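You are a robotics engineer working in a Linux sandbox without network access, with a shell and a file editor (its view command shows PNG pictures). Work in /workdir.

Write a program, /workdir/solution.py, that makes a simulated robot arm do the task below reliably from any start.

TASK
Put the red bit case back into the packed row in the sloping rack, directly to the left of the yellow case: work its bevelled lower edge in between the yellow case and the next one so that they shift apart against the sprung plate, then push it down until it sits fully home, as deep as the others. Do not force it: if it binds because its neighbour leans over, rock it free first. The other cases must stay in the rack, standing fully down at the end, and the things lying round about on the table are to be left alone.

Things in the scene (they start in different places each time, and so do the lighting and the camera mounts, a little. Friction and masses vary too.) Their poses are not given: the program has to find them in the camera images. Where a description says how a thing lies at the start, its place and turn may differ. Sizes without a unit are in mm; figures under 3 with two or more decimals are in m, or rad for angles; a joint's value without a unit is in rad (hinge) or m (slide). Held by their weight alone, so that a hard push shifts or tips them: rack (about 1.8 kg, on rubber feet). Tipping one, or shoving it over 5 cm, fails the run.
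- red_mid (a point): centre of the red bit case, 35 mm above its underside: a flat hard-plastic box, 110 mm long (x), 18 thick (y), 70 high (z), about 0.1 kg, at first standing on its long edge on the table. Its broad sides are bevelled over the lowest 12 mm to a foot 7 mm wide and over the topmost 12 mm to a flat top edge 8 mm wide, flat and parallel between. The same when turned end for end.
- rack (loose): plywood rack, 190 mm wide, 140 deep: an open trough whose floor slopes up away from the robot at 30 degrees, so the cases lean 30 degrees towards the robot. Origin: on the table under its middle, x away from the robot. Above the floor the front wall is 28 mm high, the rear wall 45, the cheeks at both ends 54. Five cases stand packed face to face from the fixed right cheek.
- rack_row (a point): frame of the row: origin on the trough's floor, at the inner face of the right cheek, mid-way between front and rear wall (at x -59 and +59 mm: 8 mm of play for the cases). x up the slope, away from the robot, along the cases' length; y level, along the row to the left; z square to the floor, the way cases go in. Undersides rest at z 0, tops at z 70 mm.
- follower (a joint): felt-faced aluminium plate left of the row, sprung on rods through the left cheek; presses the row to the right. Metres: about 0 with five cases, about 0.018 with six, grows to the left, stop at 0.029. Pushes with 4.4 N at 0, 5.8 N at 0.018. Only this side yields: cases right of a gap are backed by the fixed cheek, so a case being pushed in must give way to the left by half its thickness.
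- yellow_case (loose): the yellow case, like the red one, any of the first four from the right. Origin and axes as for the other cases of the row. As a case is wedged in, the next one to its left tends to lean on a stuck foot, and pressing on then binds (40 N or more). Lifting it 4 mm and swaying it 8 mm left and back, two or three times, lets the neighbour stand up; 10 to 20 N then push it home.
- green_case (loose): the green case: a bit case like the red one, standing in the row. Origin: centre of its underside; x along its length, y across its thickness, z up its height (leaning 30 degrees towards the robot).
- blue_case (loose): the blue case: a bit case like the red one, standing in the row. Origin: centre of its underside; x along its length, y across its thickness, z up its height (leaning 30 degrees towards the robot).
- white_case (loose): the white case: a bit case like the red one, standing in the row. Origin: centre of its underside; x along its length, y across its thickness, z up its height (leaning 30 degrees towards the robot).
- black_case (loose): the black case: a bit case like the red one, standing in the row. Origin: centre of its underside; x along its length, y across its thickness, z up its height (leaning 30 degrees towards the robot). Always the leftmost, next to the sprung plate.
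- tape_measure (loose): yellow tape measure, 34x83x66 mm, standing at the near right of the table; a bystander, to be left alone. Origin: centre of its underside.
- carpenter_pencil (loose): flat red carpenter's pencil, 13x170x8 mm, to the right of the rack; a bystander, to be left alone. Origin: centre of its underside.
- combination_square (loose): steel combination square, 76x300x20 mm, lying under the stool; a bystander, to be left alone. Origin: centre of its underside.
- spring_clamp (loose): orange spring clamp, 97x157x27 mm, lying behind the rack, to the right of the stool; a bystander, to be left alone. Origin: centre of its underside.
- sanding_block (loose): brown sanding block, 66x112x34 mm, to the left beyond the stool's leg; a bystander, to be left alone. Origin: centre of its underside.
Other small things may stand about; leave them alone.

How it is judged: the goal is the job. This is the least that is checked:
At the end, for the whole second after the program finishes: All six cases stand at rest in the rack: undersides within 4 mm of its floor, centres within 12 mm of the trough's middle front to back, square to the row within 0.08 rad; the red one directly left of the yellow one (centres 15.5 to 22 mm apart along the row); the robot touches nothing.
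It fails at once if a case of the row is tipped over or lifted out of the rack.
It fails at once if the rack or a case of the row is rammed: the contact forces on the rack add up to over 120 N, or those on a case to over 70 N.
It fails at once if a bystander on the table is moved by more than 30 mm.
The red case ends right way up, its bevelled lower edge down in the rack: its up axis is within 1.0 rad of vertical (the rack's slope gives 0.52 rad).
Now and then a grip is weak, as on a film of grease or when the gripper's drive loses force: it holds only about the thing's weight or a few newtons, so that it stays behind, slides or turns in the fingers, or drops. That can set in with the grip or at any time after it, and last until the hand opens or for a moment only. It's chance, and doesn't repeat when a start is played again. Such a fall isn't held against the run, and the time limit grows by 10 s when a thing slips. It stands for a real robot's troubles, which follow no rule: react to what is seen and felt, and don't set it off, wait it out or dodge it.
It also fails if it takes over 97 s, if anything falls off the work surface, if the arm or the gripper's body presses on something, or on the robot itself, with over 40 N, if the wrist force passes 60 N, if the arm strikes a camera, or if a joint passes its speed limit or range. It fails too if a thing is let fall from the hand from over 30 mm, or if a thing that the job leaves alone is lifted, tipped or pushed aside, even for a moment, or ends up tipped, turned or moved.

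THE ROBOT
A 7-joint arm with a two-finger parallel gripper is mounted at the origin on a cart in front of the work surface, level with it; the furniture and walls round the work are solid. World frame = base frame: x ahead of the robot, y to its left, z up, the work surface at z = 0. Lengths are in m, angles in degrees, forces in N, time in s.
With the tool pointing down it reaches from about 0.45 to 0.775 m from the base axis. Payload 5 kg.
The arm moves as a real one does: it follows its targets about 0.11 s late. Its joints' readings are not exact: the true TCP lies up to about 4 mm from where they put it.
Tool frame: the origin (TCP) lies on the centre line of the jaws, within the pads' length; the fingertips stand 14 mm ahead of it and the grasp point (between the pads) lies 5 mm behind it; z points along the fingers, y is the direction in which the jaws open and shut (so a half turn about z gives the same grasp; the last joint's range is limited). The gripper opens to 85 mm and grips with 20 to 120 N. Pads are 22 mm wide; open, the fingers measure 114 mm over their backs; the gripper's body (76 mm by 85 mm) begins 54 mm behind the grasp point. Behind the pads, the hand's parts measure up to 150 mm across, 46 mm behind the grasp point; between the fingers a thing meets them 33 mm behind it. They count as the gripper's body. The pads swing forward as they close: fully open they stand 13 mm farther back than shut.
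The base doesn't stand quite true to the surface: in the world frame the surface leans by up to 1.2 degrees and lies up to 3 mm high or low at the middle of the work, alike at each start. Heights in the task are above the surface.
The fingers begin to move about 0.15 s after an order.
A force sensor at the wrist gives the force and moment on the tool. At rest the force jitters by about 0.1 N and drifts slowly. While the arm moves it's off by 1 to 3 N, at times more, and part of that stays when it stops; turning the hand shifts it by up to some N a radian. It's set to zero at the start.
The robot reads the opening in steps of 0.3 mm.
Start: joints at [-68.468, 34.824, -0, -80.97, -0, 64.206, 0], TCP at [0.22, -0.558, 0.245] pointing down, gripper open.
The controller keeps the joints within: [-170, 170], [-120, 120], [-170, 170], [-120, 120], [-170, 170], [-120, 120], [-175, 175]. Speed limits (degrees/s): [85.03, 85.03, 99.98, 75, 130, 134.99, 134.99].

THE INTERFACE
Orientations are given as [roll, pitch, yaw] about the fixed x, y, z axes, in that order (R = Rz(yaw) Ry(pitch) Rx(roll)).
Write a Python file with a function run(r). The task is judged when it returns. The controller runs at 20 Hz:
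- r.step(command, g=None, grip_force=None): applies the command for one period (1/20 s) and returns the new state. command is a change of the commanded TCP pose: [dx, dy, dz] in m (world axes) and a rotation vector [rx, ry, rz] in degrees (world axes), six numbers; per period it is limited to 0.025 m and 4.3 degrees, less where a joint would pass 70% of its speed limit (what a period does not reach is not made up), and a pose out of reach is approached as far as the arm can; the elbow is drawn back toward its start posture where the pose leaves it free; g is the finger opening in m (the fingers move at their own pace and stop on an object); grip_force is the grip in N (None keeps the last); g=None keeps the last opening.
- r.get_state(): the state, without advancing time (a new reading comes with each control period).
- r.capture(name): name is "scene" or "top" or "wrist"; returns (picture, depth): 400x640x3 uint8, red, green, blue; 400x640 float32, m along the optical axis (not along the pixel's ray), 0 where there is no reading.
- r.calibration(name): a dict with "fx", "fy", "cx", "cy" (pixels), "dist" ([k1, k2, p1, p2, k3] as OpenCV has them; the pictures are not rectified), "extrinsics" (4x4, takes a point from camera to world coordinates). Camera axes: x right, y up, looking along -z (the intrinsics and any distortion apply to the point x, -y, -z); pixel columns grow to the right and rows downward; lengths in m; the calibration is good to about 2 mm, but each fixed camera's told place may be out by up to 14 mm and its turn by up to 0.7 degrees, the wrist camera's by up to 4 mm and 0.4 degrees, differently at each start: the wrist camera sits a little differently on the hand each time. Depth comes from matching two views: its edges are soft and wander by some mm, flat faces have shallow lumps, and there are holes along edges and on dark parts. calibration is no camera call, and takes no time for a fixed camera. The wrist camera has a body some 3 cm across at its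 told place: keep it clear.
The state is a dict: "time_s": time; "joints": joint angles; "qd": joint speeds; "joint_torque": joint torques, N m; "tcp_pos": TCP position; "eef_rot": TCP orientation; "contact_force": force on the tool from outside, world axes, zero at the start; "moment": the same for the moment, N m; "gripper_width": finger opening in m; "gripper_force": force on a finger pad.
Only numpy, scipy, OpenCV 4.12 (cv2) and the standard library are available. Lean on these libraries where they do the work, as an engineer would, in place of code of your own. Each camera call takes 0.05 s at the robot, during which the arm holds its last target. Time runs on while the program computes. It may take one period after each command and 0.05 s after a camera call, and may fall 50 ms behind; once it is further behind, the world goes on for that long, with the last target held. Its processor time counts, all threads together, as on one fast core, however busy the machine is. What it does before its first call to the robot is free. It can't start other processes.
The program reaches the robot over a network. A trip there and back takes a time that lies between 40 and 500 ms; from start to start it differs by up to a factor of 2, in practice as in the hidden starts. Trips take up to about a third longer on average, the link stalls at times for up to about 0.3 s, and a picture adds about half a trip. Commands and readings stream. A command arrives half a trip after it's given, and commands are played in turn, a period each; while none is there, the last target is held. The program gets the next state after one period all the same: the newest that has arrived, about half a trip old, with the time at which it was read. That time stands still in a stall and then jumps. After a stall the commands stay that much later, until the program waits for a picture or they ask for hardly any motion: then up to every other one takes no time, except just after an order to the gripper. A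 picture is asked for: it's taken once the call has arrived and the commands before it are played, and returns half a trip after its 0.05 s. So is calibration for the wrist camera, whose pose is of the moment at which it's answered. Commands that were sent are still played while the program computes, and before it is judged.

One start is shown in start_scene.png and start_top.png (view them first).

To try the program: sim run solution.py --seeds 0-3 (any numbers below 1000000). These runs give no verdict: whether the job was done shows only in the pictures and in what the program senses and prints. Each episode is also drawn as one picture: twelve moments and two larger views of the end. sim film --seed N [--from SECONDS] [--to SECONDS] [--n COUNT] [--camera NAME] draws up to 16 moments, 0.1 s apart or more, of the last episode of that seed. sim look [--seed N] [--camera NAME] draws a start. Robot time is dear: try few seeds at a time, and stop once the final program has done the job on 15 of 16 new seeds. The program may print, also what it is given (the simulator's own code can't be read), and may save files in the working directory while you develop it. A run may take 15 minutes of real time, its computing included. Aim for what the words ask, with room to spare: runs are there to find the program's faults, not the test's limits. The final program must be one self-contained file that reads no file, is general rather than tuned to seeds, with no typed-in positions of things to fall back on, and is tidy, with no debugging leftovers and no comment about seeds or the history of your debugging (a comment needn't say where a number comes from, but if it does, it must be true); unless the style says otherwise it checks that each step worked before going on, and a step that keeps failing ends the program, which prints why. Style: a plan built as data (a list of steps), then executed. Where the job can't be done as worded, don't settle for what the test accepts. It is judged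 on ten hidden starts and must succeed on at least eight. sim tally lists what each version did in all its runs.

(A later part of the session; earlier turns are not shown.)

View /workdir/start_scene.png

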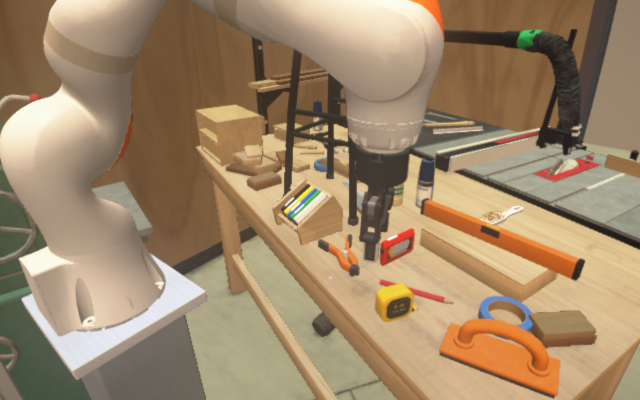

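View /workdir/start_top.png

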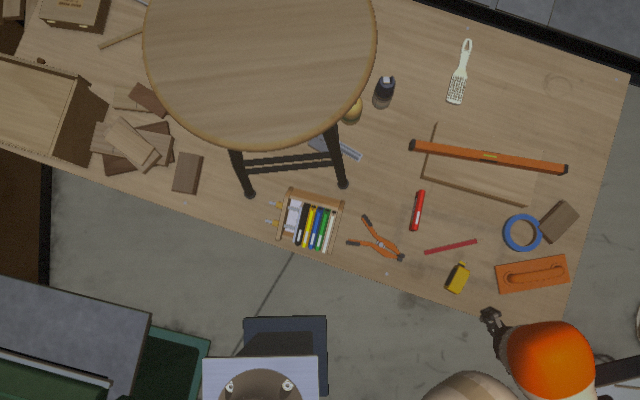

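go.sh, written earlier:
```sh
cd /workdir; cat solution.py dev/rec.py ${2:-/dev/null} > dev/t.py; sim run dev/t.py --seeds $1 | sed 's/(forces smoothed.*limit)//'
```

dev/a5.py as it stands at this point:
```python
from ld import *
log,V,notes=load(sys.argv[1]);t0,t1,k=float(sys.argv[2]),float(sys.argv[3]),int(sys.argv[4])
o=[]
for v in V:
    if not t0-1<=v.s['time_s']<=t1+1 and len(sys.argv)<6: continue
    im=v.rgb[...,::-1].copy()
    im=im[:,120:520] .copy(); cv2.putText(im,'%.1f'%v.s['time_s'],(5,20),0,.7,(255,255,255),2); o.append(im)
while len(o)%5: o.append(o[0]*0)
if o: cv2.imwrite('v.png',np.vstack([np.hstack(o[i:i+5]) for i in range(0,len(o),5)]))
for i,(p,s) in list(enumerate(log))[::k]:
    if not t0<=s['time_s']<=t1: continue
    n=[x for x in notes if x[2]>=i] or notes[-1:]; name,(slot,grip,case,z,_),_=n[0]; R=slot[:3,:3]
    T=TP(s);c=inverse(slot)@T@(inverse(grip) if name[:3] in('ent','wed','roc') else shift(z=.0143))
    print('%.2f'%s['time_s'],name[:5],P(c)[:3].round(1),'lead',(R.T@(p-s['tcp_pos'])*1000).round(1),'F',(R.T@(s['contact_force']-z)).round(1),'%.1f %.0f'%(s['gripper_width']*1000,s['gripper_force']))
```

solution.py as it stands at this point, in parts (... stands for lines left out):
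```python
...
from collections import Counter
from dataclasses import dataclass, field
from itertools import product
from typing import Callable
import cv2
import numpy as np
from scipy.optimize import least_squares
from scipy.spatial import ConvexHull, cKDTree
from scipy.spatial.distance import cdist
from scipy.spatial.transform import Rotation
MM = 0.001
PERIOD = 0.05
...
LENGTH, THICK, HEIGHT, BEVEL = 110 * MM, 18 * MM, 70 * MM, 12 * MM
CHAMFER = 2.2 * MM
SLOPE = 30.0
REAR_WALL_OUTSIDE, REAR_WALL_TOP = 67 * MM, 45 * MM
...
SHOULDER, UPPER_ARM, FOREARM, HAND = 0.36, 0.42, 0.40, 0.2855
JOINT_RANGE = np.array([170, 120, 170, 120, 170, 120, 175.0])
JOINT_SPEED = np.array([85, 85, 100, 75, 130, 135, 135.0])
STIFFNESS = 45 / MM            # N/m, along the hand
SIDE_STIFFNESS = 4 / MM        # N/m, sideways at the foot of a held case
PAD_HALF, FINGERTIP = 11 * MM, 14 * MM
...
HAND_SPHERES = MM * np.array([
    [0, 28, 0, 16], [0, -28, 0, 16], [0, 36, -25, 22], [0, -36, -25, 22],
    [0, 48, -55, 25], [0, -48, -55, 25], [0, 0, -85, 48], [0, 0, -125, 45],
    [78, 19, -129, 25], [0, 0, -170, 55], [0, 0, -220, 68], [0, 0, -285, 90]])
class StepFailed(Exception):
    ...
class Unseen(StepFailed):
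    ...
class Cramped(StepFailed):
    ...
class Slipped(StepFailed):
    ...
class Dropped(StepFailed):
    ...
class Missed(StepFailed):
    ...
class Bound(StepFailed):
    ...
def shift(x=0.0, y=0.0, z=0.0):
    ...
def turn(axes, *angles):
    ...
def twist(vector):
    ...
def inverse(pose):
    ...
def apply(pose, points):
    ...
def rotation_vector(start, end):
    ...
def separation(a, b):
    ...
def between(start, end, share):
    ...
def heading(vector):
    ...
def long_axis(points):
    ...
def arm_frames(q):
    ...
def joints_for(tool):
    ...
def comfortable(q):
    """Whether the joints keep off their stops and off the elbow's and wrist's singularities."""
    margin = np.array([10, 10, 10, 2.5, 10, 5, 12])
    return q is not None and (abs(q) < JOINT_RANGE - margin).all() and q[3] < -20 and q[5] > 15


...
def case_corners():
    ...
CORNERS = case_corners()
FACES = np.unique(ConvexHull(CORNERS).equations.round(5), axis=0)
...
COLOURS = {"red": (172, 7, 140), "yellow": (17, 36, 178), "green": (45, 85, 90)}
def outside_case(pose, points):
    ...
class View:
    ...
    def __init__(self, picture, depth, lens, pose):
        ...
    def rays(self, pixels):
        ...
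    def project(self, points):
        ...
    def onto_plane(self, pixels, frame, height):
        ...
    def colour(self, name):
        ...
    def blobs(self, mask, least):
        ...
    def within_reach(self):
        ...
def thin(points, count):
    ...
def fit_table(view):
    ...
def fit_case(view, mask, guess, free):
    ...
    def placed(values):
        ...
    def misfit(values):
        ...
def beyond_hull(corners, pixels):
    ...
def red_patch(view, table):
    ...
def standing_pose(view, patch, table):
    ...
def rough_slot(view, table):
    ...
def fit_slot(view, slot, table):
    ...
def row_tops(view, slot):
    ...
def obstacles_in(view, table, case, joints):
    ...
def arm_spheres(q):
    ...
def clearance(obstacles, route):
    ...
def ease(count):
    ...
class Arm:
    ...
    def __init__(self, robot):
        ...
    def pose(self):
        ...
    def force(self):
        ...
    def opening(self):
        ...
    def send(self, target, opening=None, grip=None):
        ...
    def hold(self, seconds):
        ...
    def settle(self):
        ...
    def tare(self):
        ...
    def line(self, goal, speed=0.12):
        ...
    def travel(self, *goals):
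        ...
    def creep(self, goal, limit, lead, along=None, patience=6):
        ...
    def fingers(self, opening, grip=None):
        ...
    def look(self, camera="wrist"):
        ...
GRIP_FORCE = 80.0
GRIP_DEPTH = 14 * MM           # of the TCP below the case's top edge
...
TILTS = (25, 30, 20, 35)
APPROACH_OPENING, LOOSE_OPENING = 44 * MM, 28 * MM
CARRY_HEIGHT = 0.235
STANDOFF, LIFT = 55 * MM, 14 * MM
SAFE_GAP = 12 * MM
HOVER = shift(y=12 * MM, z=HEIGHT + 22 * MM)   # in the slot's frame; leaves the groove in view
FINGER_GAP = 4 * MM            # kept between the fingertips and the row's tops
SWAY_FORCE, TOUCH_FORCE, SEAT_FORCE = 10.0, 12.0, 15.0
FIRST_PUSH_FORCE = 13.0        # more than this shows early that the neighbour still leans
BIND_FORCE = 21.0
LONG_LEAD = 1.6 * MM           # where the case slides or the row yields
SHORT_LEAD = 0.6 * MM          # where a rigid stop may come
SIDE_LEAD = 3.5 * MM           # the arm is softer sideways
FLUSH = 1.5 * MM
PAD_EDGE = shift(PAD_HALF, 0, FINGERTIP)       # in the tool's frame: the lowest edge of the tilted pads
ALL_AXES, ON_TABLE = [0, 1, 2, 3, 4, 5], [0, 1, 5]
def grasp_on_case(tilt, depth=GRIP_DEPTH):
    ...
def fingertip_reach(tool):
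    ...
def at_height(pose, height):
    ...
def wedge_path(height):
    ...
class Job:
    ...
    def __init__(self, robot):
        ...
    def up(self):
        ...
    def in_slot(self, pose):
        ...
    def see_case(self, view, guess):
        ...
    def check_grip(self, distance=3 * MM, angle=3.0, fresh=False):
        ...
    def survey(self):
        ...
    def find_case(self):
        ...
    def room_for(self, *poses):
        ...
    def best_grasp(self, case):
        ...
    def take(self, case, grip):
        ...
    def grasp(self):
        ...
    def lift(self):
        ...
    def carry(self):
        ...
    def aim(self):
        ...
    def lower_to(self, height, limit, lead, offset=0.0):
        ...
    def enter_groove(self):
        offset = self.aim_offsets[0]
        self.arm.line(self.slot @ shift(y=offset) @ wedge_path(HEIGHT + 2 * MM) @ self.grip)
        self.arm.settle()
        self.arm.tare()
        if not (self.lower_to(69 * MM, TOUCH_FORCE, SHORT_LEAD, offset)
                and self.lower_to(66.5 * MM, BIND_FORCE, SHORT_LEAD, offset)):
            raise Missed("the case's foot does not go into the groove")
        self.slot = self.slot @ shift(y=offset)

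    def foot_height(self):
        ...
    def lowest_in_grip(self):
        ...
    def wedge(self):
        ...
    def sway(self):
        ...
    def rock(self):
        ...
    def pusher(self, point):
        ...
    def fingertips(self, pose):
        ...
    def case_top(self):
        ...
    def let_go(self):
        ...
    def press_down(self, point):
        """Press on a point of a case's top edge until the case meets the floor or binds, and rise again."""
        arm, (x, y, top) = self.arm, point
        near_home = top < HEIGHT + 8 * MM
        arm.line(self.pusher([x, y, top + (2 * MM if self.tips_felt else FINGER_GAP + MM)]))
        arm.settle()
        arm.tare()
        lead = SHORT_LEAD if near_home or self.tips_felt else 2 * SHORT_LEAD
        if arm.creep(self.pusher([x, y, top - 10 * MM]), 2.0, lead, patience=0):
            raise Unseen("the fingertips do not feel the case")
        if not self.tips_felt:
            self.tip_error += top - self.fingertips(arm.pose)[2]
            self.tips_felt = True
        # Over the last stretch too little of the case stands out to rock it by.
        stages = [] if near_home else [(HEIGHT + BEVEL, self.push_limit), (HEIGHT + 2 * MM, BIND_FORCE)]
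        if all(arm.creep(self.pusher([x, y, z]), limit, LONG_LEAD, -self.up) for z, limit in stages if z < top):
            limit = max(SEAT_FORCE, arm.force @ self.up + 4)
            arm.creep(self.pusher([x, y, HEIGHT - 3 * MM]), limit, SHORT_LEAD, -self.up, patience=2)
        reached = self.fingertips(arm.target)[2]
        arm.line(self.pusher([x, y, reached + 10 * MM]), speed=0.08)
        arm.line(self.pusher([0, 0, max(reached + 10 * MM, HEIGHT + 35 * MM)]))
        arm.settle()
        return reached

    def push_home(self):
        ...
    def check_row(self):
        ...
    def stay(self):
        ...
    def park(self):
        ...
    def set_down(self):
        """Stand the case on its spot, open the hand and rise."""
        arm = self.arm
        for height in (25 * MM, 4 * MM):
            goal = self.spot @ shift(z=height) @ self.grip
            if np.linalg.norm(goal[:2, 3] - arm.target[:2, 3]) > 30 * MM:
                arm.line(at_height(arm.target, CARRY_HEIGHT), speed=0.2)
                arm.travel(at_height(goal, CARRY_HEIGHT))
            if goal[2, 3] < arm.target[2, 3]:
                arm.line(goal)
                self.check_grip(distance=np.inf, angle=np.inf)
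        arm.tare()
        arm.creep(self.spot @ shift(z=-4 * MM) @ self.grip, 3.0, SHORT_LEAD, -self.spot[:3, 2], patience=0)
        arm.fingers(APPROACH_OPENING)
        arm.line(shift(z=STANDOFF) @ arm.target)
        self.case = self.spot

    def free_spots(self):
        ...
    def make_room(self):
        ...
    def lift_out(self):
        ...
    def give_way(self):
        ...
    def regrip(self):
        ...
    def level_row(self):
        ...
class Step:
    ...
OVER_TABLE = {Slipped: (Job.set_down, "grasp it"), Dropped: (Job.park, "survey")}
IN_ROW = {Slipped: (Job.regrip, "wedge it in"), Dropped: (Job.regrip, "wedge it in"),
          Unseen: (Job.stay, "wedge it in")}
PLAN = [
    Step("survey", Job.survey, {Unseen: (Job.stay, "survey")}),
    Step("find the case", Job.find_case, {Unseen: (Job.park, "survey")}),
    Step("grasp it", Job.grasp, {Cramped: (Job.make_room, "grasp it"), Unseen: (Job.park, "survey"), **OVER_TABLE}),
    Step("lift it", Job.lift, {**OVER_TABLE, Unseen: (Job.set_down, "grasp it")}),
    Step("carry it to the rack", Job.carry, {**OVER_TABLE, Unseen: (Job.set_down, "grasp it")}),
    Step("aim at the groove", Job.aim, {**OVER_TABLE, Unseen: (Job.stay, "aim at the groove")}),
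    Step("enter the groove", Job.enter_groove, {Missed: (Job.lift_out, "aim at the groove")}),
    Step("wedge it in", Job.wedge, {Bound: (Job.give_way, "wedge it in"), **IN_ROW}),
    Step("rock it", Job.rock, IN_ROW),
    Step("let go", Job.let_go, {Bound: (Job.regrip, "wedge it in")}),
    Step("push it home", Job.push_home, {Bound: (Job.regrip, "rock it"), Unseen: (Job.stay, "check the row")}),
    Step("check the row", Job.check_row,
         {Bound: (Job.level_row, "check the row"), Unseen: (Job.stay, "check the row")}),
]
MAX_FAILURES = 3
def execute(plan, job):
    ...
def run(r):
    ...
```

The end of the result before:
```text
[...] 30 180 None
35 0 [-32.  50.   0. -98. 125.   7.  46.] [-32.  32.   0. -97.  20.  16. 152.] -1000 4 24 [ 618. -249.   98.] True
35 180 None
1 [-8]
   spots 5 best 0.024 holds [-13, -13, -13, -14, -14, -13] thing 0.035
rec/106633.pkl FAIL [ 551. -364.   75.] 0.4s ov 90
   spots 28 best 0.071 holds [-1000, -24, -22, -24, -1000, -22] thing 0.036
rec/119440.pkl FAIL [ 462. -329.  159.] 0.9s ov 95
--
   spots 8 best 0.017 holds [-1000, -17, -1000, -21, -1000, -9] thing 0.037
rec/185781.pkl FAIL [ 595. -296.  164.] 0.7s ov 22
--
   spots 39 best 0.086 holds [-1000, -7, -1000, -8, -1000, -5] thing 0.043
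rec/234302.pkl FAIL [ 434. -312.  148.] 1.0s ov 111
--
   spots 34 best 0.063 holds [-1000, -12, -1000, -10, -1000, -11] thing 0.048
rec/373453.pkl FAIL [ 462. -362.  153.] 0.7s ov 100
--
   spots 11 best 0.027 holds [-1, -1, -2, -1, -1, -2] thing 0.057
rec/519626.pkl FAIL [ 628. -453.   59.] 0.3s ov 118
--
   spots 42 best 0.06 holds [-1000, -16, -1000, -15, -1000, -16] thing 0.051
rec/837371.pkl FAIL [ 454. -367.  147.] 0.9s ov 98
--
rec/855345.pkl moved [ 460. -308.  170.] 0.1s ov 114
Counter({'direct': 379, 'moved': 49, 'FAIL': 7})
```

```bash
cd /workdir; sed -i 's/2.5, 10, 5, 12\])/2.5, 10, 5, 14])/' solution.py; bash dev/go.sh 107
```

```text
seed 107: ran (68.33 s, 0.5 s of it while the program computed)
  peaks : {'wrist_N': 22.24, 'joint_speed': 0.5}
  printed:
      2.5 find t [ 606.86 -349.15    5.09    0.67    1.13  158.23]
      2.5 grasp  tilt 25 q [-35.  43.   7. -69.  -5.  68.   3.]
    2.5 s, grasp it: there is no room for a tilted hand round the case
      18.2 grasp  tilt 25 q [-35.  54.  -1. -82.  18.  19. 150.]
      19.2 lift i [  0.13  -0.    56.38 179.35  25.59   0.  ]
      23.9 carry  [  0.29  -0.    56.42 179.35  25.78   0.  ]
      25.4 aim at [ 524.15 -160.11   45.09   -0.92  -31.05  -15.34]
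      28.6 enter  [-2.9 12.6 91.3 -0.1  0.4  0.7] Fz 7 Fy -6..1
      37.1 wedge  [-0.3  0.4 33.3 -0.5  0.  -0.1] Fz 16 Fy -12..-6
      41.8 rock i [-0.3  1.  33.2 -0.4  0.2 -0.1] Fz 14 Fy -12..-4
      43.5 let go [-0.6 -0.6 33.  -2.5  0.3 -0.1] Fz 6 Fy -7..1
      49.1 push i [-1.1 -1.  20.8 -2.7  0.2  0.1] Fz 15 Fy -0..0
    49.1 s, push it home: the case binds 21 mm short of home
      56.9 rock i [-0.2 -0.8 20.5 -2.6  0.  -0. ] Fz 9 Fy -11..-0
      58.7 let go [ 0.  -0.7 20.1 -1.9 -0.2 -0. ] Fz 9 Fy -1..0
      66.4 push i [-0.4  1.3 -0.2  1.8 -0.4 -0.3] Fz 22 Fy -4..0
      66.8 check  [[-36.1, -18.6, -0.6, 16.6, 34.5, 52.2], [70.2, 70.2, 70.3, 70.2, 70.5, 70.5]] tip 1.1
    The red case is home, left of the yellow one.
    rec 177414
seed 107 drawn, picture: /workdir/pics/film_50_107.png
1 run
```

```bash
cd /workdir; sim run solution.py --seeds 200-215 | sed 's/(forces smoothed.*limit)//' | grep -v -e printed: -e drawn
```

```text
seed 200: ran (65.84 s, 0.44 s of it while the program computed)
  peaks : {'wrist_N': 22.19, 'joint_speed': 0.41}
    43.6 s, push it home: the case binds 19 mm short of home
    The red case is home, left of the yellow one.
seed 201: ran (66.63 s, 0.38 s of it while the program computed)
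  peaks : {'wrist_N': 22.65, 'joint_speed': 0.57}
    44.1 s, push it home: the case binds 16 mm short of home
    The red case is home, left of the yellow one.
seed 202: ran (51.77 s, 0.39 s of it while the program computed)
  peaks : {'wrist_N': 23.01, 'joint_speed': 0.5}
    8.1 s, lift it: the case has slid 13 mm and turned -0 degrees
    The red case is home, left of the yellow one.
seed 203: ran (60.35 s, 0.38 s of it while the program computed)
  peaks : {'wrist_N': 23.82, 'joint_speed': 0.57}
    38.7 s, push it home: the case binds 20 mm short of home
    The red case is home, left of the yellow one.
seed 204: ran (57.56 s, 0.6 s of it while the program computed)
  peaks : {'wrist_N': 24.12, 'joint_speed': 0.58}
    36.6 s, push it home: the case binds 25 mm short of home
    The red case is home, left of the yellow one.
seed 205: ran (61.98 s, 0.42 s of it while the program computed)
  peaks : {'wrist_N': 24.57, 'joint_speed': 0.5}
    40.7 s, push it home: the case binds 19 mm short of home
    The red case is home, left of the yellow one.
seed 206: ran (56.22 s, 0.34 s of it while the program computed)
  peaks : {'wrist_N': 22.53, 'joint_speed': 0.57}
    37.0 s, push it home: the case binds 23 mm short of home
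    The red case is home, left of the yellow one.
seed 207: ran (78.03 s, 0.35 s of it while the program computed)
  peaks : {'wrist_N': 17.88, 'joint_speed': 0.58}
    7.5 s, lift it: the grip has lost its force
    17.7 s, lift it: the case has slid 16 mm and turned -0 degrees
    57.0 s, push it home: the case binds 18 mm short of home
    The red case is home, left of the yellow one.
seed 208: ran (69.77 s, 0.35 s of it while the program computed)
  peaks : {'wrist_N': 26.75, 'joint_speed': 0.55}
    44.7 s, push it home: the case binds 24 mm short of home
    The red case is home, left of the yellow one.
seed 209: ran (61.22 s, 0.38 s of it while the program computed)
  peaks : {'wrist_N': 32.11, 'joint_speed': 0.58}
    38.8 s, push it home: the case binds 28 mm short of home
    The red case is home, left of the yellow one.
seed 210: ran (67.69 s, 0.38 s of it while the program computed)
  peaks : {'wrist_N': 26.47, 'joint_speed': 0.57}
    43.5 s, push it home: the case binds 24 mm short of home
    The red case is home, left of the yellow one.
seed 211: ran (62.66 s, 0.37 s of it while the program computed)
  peaks : {'wrist_N': 29.05, 'joint_speed': 0.57}
    41.0 s, push it home: the case binds 20 mm short of home
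    The red case is home, left of the yellow one.
seed 212: ran (46.53 s, 0.44 s of it while the program computed)
  peaks : {'wrist_N': 22.2, 'joint_speed': 0.58}
    The red case is home, left of the yellow one.
seed 213: ran (75.77 s, 0.59 s of it while the program computed)
  peaks : {'wrist_N': 50.0, 'joint_speed': 0.42}
    8.4 s, lift it: the case has slid 13 mm and turned -1 degrees
    16.2 s, lift it: the grip has lost its force
    55.1 s, push it home: the case binds 21 mm short of home
    The red case is home, left of the yellow one.
seed 214: ran (59.16 s, 0.33 s of it while the program computed)
  peaks : {'wrist_N': 24.23, 'joint_speed': 0.41}
    38.4 s, push it home: the case binds 23 mm short of home
    The red case is home, left of the yellow one.
seed 215: ran (61.38 s, 0.48 s of it while the program computed)
  peaks : {'wrist_N': 25.34, 'joint_speed': 0.42}
    40.0 s, push it home: the case binds 21 mm short of home
    The red case is home, left of the yellow one.
16 run
```

```bash
cd /workdir; python3 - <<'E'
import cv2,glob,numpy as np
w=[];t=[]
for s in range(200,216):
    im=cv2.imread(glob.glob(f'pics/film_*_{s}.png')[0])
    a=im[675:1000,0:480].copy();cv2.putText(a,str(s),(5,315),0,.8,(255,255,255),2);w.append(a)
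    b=im[775:1075,780:1200].copy();cv2.putText(b,str(s),(5,290),0,.8,(255,255,255),2);t.append(b)
cv2.imwrite('dev/v.png',np.vstack([np.hstack(w[i:i+4]) for i in range(0,16,4)]))
cv2.imwrite('dev/v2.png',np.vstack([np.hstack(t[i:i+4]) for i in range(0,16,4)]))
E
sim film --seed 213 --from 6.5 --to 24 --n 16 --camera wrist; sim tally | tail -12
```

View /workdir/dev/v.png

```text
picture: /workdir/pics/part_1_213.png
version 13, dev/t.py: 2 runs, on seeds 22,25; peak wrist force 32 N, highest fall 0 mm, largest shift of a thing to be left alone 0 mm
version 14, dev/t.py: 1 runs, on seeds 26; peak wrist force 21 N, highest fall 0 mm, largest shift of a thing to be left alone 0 mm
version 15, dev/t.py: 1 runs, on seeds 26; peak wrist force 21 N, highest fall 0 mm, largest shift of a thing to be left alone 0 mm
version 16, dev/t.py: 1 runs, on seeds 26; peak wrist force 25 N, highest fall 0 mm, largest shift of a thing to be left alone 0 mm
version 17, dev/t.py: 1 runs, on seeds 27; peak wrist force 6 N, highest fall 137 mm, largest shift of a thing to be left alone 0 mm
version 18, dev/t.py: 1 runs, on seeds 26; peak wrist force 25 N, highest fall 0 mm, largest shift of a thing to be left alone 0 mm
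version 19, dev/t.py: 8 runs, on seeds 30-37; peak wrist force 26 N, highest fall 0 mm, largest shift of a thing to be left alone 0 mm
version 20, dev/t.py: 1 runs, on seeds 22; peak wrist force 60 N, highest fall 0 mm, largest shift of a thing to be left alone 0 mm
version 21, dev/t.py: 2 runs, on seeds 22,107; peak wrist force 25 N, highest fall 0 mm, largest shift of a thing to be left alone 0 mm
version 22, solution.py: 8 runs, on seeds 100-107; peak wrist force 27 N, highest fall 0 mm, largest shift of a thing to be left alone 0 mm
version 23, dev/t.py: 1 runs, on seeds 107; peak wrist force 22 N, highest fall 0 mm, largest shift of a thing to be left alone 0 mm
version 24, solution.py as it stands: 16 runs, on seeds 200-215; peak wrist force 50 N, highest fall 0 mm, largest shift of a thing to be left alone 0 mm
```

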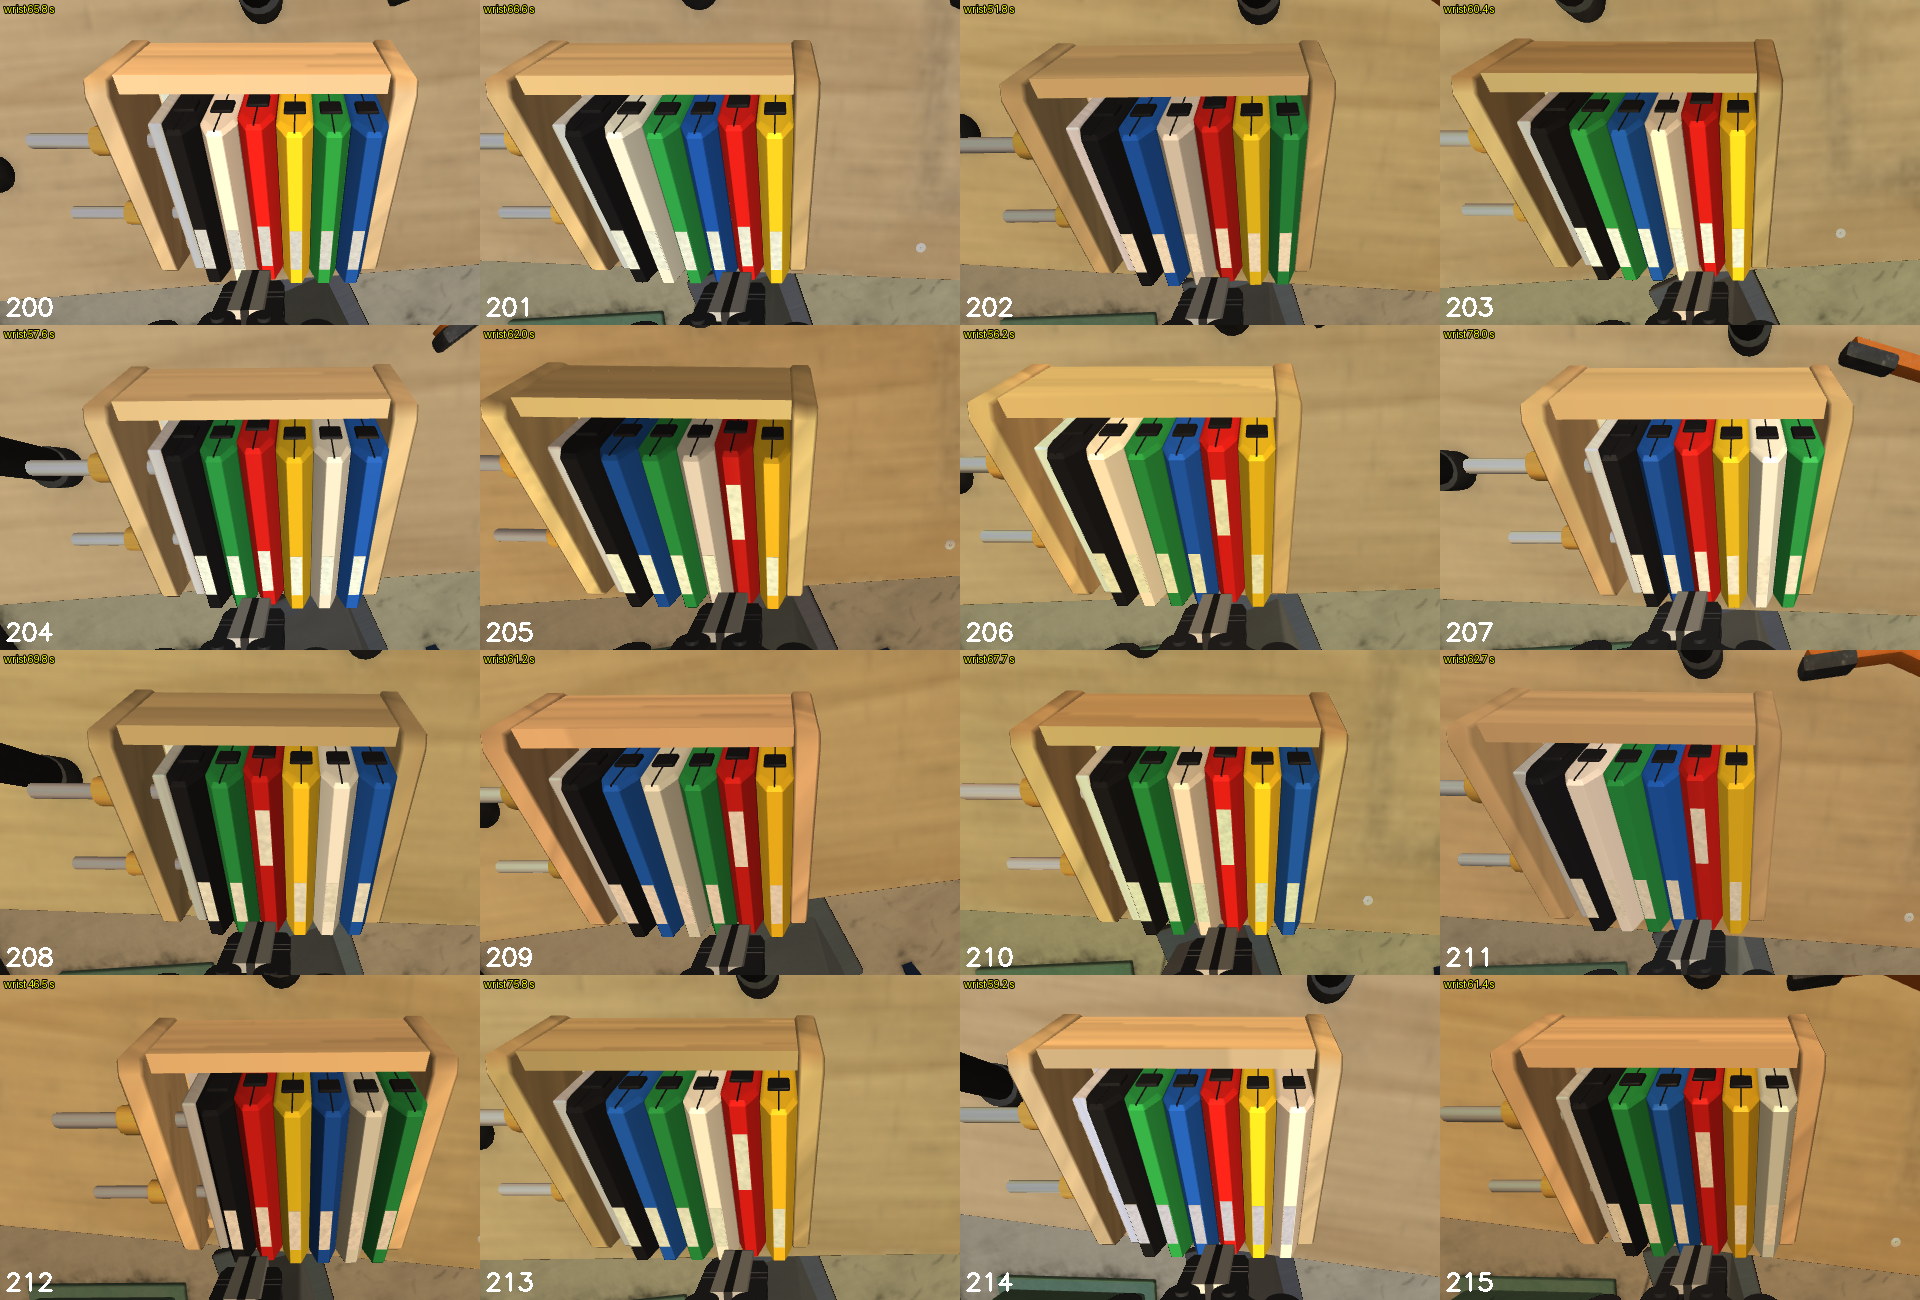

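```bash
cd /workdir; cp pics/part_1_213.png dev/f213.png; bash dev/go.sh 213
```

View /workdir/pics/part_1_213.png

```text
seed 213: ran (60.39 s, 0.65 s of it while the program computed)
  peaks : {'wrist_N': 24.87, 'joint_speed': 0.42}
  printed:
      2.7 find t [ 529.65 -346.23    4.77    1.34   -0.12 -145.59]
      7.5 grasp  tilt 25 q [-50.  52.  10. -87.  27.  38.  80.]
      8.4 lift i [   0.6    -0.     55.41 -179.84   25.55    0.49]
      12.2 carry  [   0.61   -0.     55.37 -179.84   25.53    0.49]
      14.8 aim at [ 514.3  -201.45   47.4    -0.98  -31.05  -21.48]
      18.1 enter  [-0.2 11.8 92.1  0.1 -0.   0.2] Fz 9 Fy -4..1
      27.2 wedge  [-0.5  1.1 34.4  0.2  0.1 -0.3] Fz 23 Fy -11..-4
      31.7 rock i [-0.4  1.4 34.2  0.1  0.3 -0.3] Fz 17 Fy -11..-4
      33.5 let go [-0.3  0.2 33.8 -1.1  0.3 -0.1] Fz 6 Fy -7..1
      39.8 push i [-0.6 -0.4 21.4 -4.2  0.1 -0.2] Fz 14 Fy -1..0
    39.8 s, push it home: the case binds 21 mm short of home
      47.6 rock i [-0.5 -1.1 21.6 -3.6  0.2 -0.1] Fz 17 Fy -12..10
      49.3 let go [-0.4 -0.8 20.9 -2.4  0.1 -0.1] Fz 17 Fy -1..8
      58.5 push i [-0.5  1.2 -0.4  1.6  0.  -0.3] Fz 25 Fy -4..0
      58.9 check  [[-18.6, -0.8, 16.8, 34.4, 52.1, 70.3], [69.9, 70.1, 70.2, 70.0, 69.8, 70.0]] tip 2.6
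    The red case is home, left of the yellow one.
    rec 362213
seed 213 drawn, picture: /workdir/pics/film_67_213.png
1 run
```

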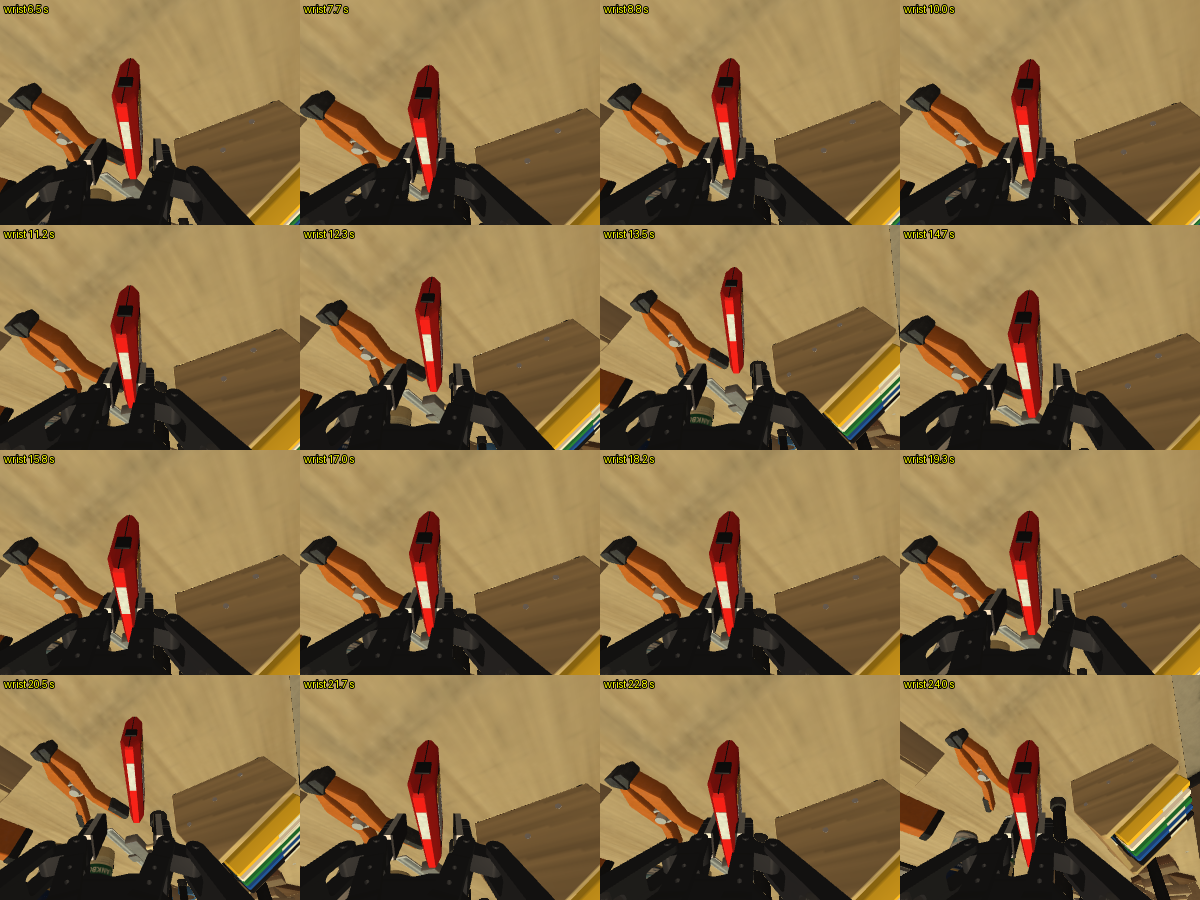

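```bash
cd /workdir/dev; sed -i 's/v.rgb\[...,::-1\].copy()/cv2.cvtColor(v.hsv,cv2.COLOR_HSV2BGR)/' a5.py; python3 a5.py 362213 40.5 49 3
```

```text
40.59 rock  [-4.4  0.  54.8] lead [ 0.1  0.1 -0.6] F [0.2 0.1 0.2] 28.1 0
40.76 rock  [-4.4  0.1 54.6] lead [ 0.6  0.8 -5.6] F [0.2 0.1 0.6] 28.1 0
40.92 rock  [-3.9  0.6 50.9] lead [  1.3   1.8 -11.9] F [ 0.2  0.3 -0.1] 28.1 0
41.06 rock  [-3.1  1.6 43.9] lead [  1.6   2.3 -14.8] F [0.2 0.1 1.2] 28.1 0
41.18 rock  [-2.2  3.  35.3] lead [  1.3   1.7 -11.6] F [ 0.2 -0.   0.3] 28.1 0
41.37 rock  [-1.2  4.4 26. ] lead [ 0.3  0.4 -2.8] F [-0.   0.2 -0.5] 28.1 0
41.52 rock  [-0.9  4.8 23.4] lead [ 0.1  0.  -0.3] F [ 0.  -0.1 -0.2] 28.1 0
41.67 rock  [-0.9  4.8 23.1] lead [ 0. -0.  0.] F [ 0.  -0.1  0. ] 28.1 0
41.81 rock  [-0.8  4.8 23.2] lead [-0.   0.  -0.3] F [ 0.1 -0.1  0. ] 28.1 0
41.96 rock  [-0.8  4.8 23.1] lead [ 0.   0.  -0.6] F [0.1 0.  0. ] 28.1 0
42.11 rock  [-0.8  4.8 22.7] lead [-0.   0.  -0.5] F [ 0.2 -0.   0. ] 28.1 0
42.25 rock  [-0.8  4.8 22.4] lead [-0.  -0.  -0.5] F [ 0.2 -0.1  0. ] 28.1 0
42.40 rock  [-0.9  4.8 22.1] lead [ 0.1 -0.  -0.5] F [0. 0. 0.] 28.1 0
42.56 rock  [-0.8  4.8 21.7] lead [-0.   0.  -0.5] F [-0.  0.  0.] 28.1 0
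42.72 rock  [-0.8  4.8 21.3] lead [ 0.   0.  -0.1] F [-0.  0.  0.] 28.1 0
42.87 rock  [-0.8  4.8 21.2] lead [-0.  0. -0.] F [-0.1 -0.1 -0.1] 22.1 0
43.01 rock  [-0.8  4.5 21.2] lead [ 0.   0.3 -0. ] F [ 0.2 -4.6  1.1] 14.9 80
43.14 rock  [-0.8  4.5 21.2] lead [-0.   0.3 -0. ] F [ 0.2 -4.7  1.2] 14.9 80
43.30 rock  [-0.8  4.5 21.2] lead [0.  0.3 0. ] F [ 0.2 -4.6  1.2] 14.9 80
43.71 rock  [-0.8  4.5 21.2] lead [ 0.5 -1.9 -0. ] F [ 0.2 -4.7  1.2] 14.9 80
43.86 rock  [-0.7  3.6 21.2] lead [ 0.5 -1.8  0.5] F [-2.2  5.1  1.4] 14.9 80
44.02 rock  [-0.5  2.5 21.4] lead [ 0.3 -0.6  2.2] F [-3.6  6.2 -7.8] 14.9 79
44.17 rock  [-0.3  2.3 22.8] lead [ 0.1 -0.4  2.2] F [-1.2  6.3 -8.1] 14.9 79
44.33 rock  [-0.2  2.3 24.5] lead [0.  1.1 0.7] F [-1.1  6.4 -8.1] 14.9 79
44.46 rock  [-0.2  2.8 25. ] lead [0.  3.  0.2] F [-0.5  1.4 -7.2] 14.9 79
44.61 rock  [-0.2  4.4 25.2] lead [0.  2.2 0. ] F [ 0.3 -7.   2.3] 14.9 81
44.77 rock  [-0.2  5.8 25.2] lead [ 0.   1.5 -0.1] F [  0.9 -10.6   5.8] 14.9 82
44.92 rock  [-0.2  6.6 25.2] lead [ 0.1  0.2 -0.1] F [  0.9 -10.9   6.7] 14.9 82
45.06 rock  [-0.2  6.4 25.2] lead [ 0.  -1.8 -0.1] F [  0.6 -10.    6.1] 14.9 82
45.22 rock  [-0.3  5.2 25.2] lead [ 0.1 -2.9  0. ] F [-0.6 -4.  -2.7] 14.9 80
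45.36 rock  [-0.3  3.1 25.2] lead [ 0.1 -0.5  0. ] F [-0.4  2.1  0.4] 14.9 80
45.52 rock  [-0.3  2.7 25.2] lead [ 0.1  2.4 -0.1] F [-0.5  5.2  2.9] 14.9 80
45.67 rock  [-0.3  3.9 25.2] lead [ 0.1  2.7 -0. ] F [-0.3 -6.9  3.3] 14.9 81
45.82 rock  [-0.3  5.6 25.2] lead [ 0.1  1.8 -0.1] F [-0.  -9.8  5.7] 14.9 82
45.97 rock  [-0.3  6.3 25.3] lead [ 0.1  1.  -0.1] F [ -0.  -11.1   6.6] 14.9 82
46.12 rock  [-0.3  6.6 25.3] lead [ 0.1 -0.4 -0.1] F [  0.1 -11.4   6.8] 14.9 82
46.27 rock  [-0.4  6.1 25.2] lead [ 0.2 -2.5 -0.1] F [-0.4 -8.6  4.8] 14.9 81
46.42 rock  [-0.3  4.5 25.2] lead [ 0.1 -2.6  0. ] F [-1.  -4.2 -2.3] 14.9 80
46.57 rock  [-0.3  2.8 25.2] lead [ 0.1 -1.  -0.8] F [-0.4  5.7  2.5] 14.9 80
46.73 rock  [-0.3  2.4 24.9] lead [ 0.1 -0.6 -1.3] F [-0.2  7.6 11.3] 14.9 81
46.86 rock  [-0.4  2.4 24. ] lead [ 0.2 -0.5 -1.3] F [-0.3  7.6 14.1] 14.9 82
47.02 rock  [-0.4  2.4 23.4] lead [ 0.2 -0.5 -1. ] F [-0.2  7.6 15.2] 14.9 82
47.17 rock  [-0.5  2.4 22.7] lead [ 0.3 -0.5 -1.2] F [-0.1  7.5 16. ] 14.9 82
47.33 rock  [-0.5  2.4 22.1] lead [ 0.3 -0.6 -1. ] F [-0.3  7.7 16.7] 14.9 82
47.67 rock  [-0.4  2.4 21.5] lead [ 0.2 -0.5 -0.3] F [-0.2  7.9 16.6] 14.9 82
47.83 let g [-6.1  2.4 73.4] lead [ 0.2 -0.6 -0.3] F [-0.2  7.9 16.6] 14.9 82
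47.98 let g [-5.9  1.9 73.2] lead [ 0.1 -0.1 -0. ] F [ 0.2 -0.1 -0.1] 27.3 0
48.12 let g [-5.8  1.8 73.2] lead [-0.8  0.2  5. ] F [ 0.1 -0.  -0.2] 28.1 0
48.27 let g [-6.4  2.  75.9] lead [-2.2  0.7 14.8] F [ 0.2 -0.2 -0.5] 28.1 0
48.43 let g [-7.9  2.4 86.3] lead [-2.1  0.7 14.4] F [-0.1 -0.7  0.4] 28.1 0
48.58 let g [-9.4  2.9 97.1] lead [-1.   0.3  6.2] F [0.2 0.7 0.4] 28.1 0
48.73 let g [-10.2   3.2 102.6] lead [-0.3  0.1  0.6] F [0.1 0.  0.8] 28.1 0
48.86 let g [-10.4   3.3 103.2] lead [-0.1  0.   0. ] F [ 0.   0.1 -0. ] 21.0 0
```

```bash
cd /workdir; python3 - <<'E'
s=open('solution.py').read()
def rep(a,b):
    global s
    assert s.count(a)==1,(a,s.count(a)); s=s.replace(a,b)
rep("for height in (25 * MM, 4 * MM):","for height in (2 * LIFT, LIFT):")
rep("            if goal[2, 3] < arm.target[2, 3]:","            if goal[2, 3] < arm.target[2, 3] - 3 * MM:")
rep('''        arm.tare()
        arm.creep(self.spot @ shift(z=-4 * MM) @ self.grip, 3.0, SHORT_LEAD,''','''        # A slipping case may meet the table early, so the rest of the way is felt.
        arm.tare()
        arm.creep(self.spot @ shift(z=-4 * MM) @ self.grip, 3.0, 1.4 * SHORT_LEAD,''')
open('solution.py','w').write(s)
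E
cat > dev/x3.py <<'E'
# test harness only: after the first lift check, let the case slide down, grip hard again, and report a slip
_once=[]
def _lift(job):
    Job.lift(job)
    if not _once:
        _once.append(1); job.arm.fingers(0.0195,20); job.arm.hold(.3); job.arm.fingers(0,80)
        raise Slipped('injected')
PLAN=PLAN[:3]+[Step('lift it',_lift,PLAN[3].remedies)]
E
bash dev/go.sh 213 dev/x3.py
```

```text
seed 213: ran (16.19 s, 0.17 s of it while the program computed)
  peaks : {'wrist_N': 23.22, 'joint_speed': 0.42}
  printed:
      2.7 find t [ 529.65 -346.23    4.77    1.34   -0.12 -145.59]
      7.4 grasp  tilt 25 q [-50.  52.  10. -87.  27.  38.  80.]
    9.5 s, lift it: injected
      13.8 grasp  tilt 25 q [-55.  53.  15. -88.  20.  37.  84.]
    The red case is home, left of the yellow one.
    rec 362213
seed 213 drawn, picture: /workdir/pics/film_68_213.png
1 run
```

```bash
cd /workdir; sim run solution.py --seeds 300-315 | sed 's/(forces smoothed.*limit)//' | grep -v -e printed: -e drawn; sim tally | tail -2; python3 - <<'E'
import cv2,glob,numpy as np
w=[]
for s in range(300,316):
    im=cv2.imread(glob.glob(f'pics/film_*_{s}.png')[0])
    a=im[675:1000,0:480].copy();cv2.putText(a,str(s),(5,315),0,.8,(255,255,255),2);w.append(a)
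cv2.imwrite('dev/v.png',np.vstack([np.hstack(w[i:i+4]) for i in range(0,16,4)]))
E
grep -n -i -E "seed|open\(|pickle|print" solution.py; awk 'length>120' solution.py
```

View /workdir/dev/v.png

```text
seed 300: ran (68.31 s, 0.47 s of it while the program computed)
  peaks : {'wrist_N': 22.63, 'joint_speed': 0.39}
    44.3 s, push it home: the case binds 20 mm short of home
    The red case is home, left of the yellow one.
seed 301: ran (58.54 s, 0.33 s of it while the program computed)
  peaks : {'wrist_N': 21.73, 'joint_speed': 0.49}
    38.7 s, push it home: the case binds 19 mm short of home
    The red case is home, left of the yellow one.
seed 302: ran (72.74 s, 0.56 s of it while the program computed)
  peaks : {'wrist_N': 25.32, 'joint_speed': 0.39}
    8.5 s, lift it: the case has slid 13 mm and turned 0 degrees
    47.1 s, push it home: the case binds 30 mm short of home
    The red case is home, left of the yellow one.
seed 303: ran (49.05 s, 0.5 s of it while the program computed)
  peaks : {'wrist_N': 17.29, 'joint_speed': 0.34}
    The red case is home, left of the yellow one.
seed 304: ran (67.96 s, 0.61 s of it while the program computed)
  peaks : {'wrist_N': 22.43, 'joint_speed': 0.55}
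    43.2 s, push it home: the case binds 24 mm short of home
    The red case is home, left of the yellow one.
seed 305: ran (51.24 s, 0.42 s of it while the program computed)
  peaks : {'wrist_N': 19.96, 'joint_speed': 0.38}
    The red case is home, left of the yellow one.
seed 306: ran (66.19 s, 0.23 s of it while the program computed)
  peaks : {'wrist_N': 32.26, 'joint_speed': 0.58}
    42.3 s, push it home: the case binds 25 mm short of home
    The red case is home, left of the yellow one.
seed 307: ran (68.68 s, 0.77 s of it while the program computed)
  peaks : {'wrist_N': 18.53, 'joint_speed': 0.37}
    45.3 s, push it home: the case binds 17 mm short of home
    The red case is home, left of the yellow one.
seed 308: ran (49.82 s, 0.52 s of it while the program computed)
  peaks : {'wrist_N': 23.21, 'joint_speed': 0.4}
    43.1 s, check the row: a case stands proud of the row
    The red case is home, left of the yellow one.
seed 309: ran (45.31 s, 0.46 s of it while the program computed)
  peaks : {'wrist_N': 21.44, 'joint_speed': 0.42}
    The red case is home, left of the yellow one.
seed 310: ran (58.88 s, 0.31 s of it while the program computed)
  peaks : {'wrist_N': 19.59, 'joint_speed': 0.45}
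    35.7 s, push it home: the case binds 31 mm short of home
    The red case is home, left of the yellow one.
seed 311: ran (65.87 s, 0.4 s of it while the program computed)
  peaks : {'wrist_N': 23.97, 'joint_speed': 0.46}
    43.5 s, push it home: the case binds 18 mm short of home
    The red case is home, left of the yellow one.
seed 312: ran (68.48 s, 0.39 s of it while the program computed)
  peaks : {'wrist_N': 22.36, 'joint_speed': 0.39}
    44.2 s, push it home: the case binds 23 mm short of home
    The red case is home, left of the yellow one.
seed 313: ran (67.2 s, 0.32 s of it while the program computed)
  peaks : {'wrist_N': 20.32, 'joint_speed': 0.57}
    43.0 s, push it home: the case binds 21 mm short of home
    The red case is home, left of the yellow one.
seed 314: ran (48.58 s, 0.52 s of it while the program computed)
  peaks : {'wrist_N': 16.98, 'joint_speed': 0.55}
    The red case is home, left of the yellow one.
seed 315: ran (3.88 s, 0.19 s of it while the program computed)
  peaks : {'wrist_N': 3.32, 'joint_speed': 0.24}
    2.4 s, grasp it: there is no room for a tilted hand round the case
    2.4 s, grasp it: the case cannot be moved to a spot with more room
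    Giving up at 'grasp it'.
16 run
version 25, dev/t.py: 1 runs, on seeds 213; peak wrist force 23 N, highest fall 3 mm, largest shift of a thing to be left alone 0 mm
version 26, solution.py as it stands: 16 runs, on seeds 300-315; peak wrist force 32 N, highest fall 0 mm, largest shift of a thing to be left alone 0 mm
985:            print(f"{job.arm.state['time_s']:.1f} s, {step.name}: {failure}")
987:                print(f"Giving up at '{step.name}'.")
991:    print("The red case is home, left of the yellow one.")
```

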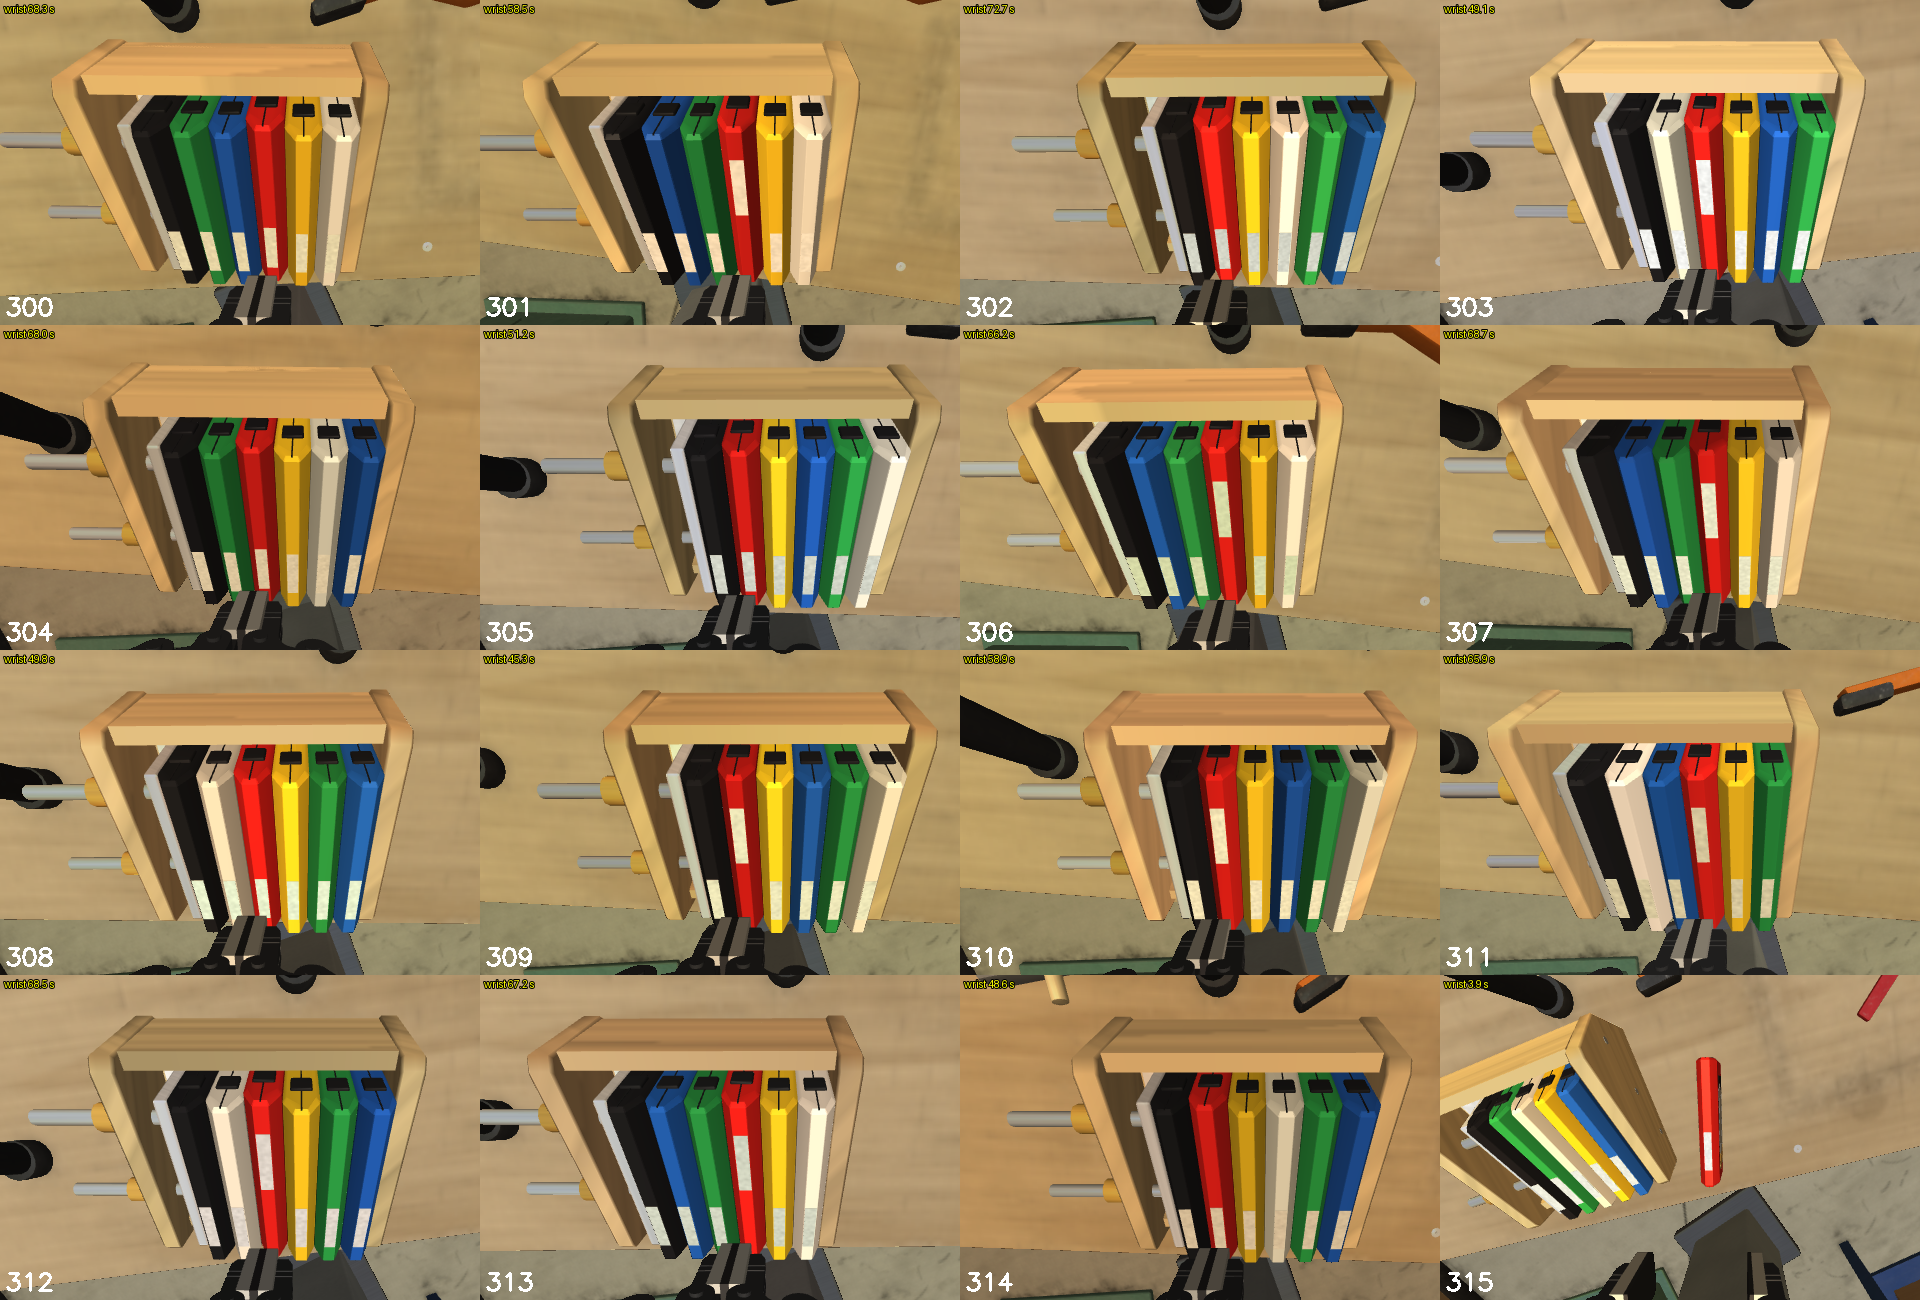

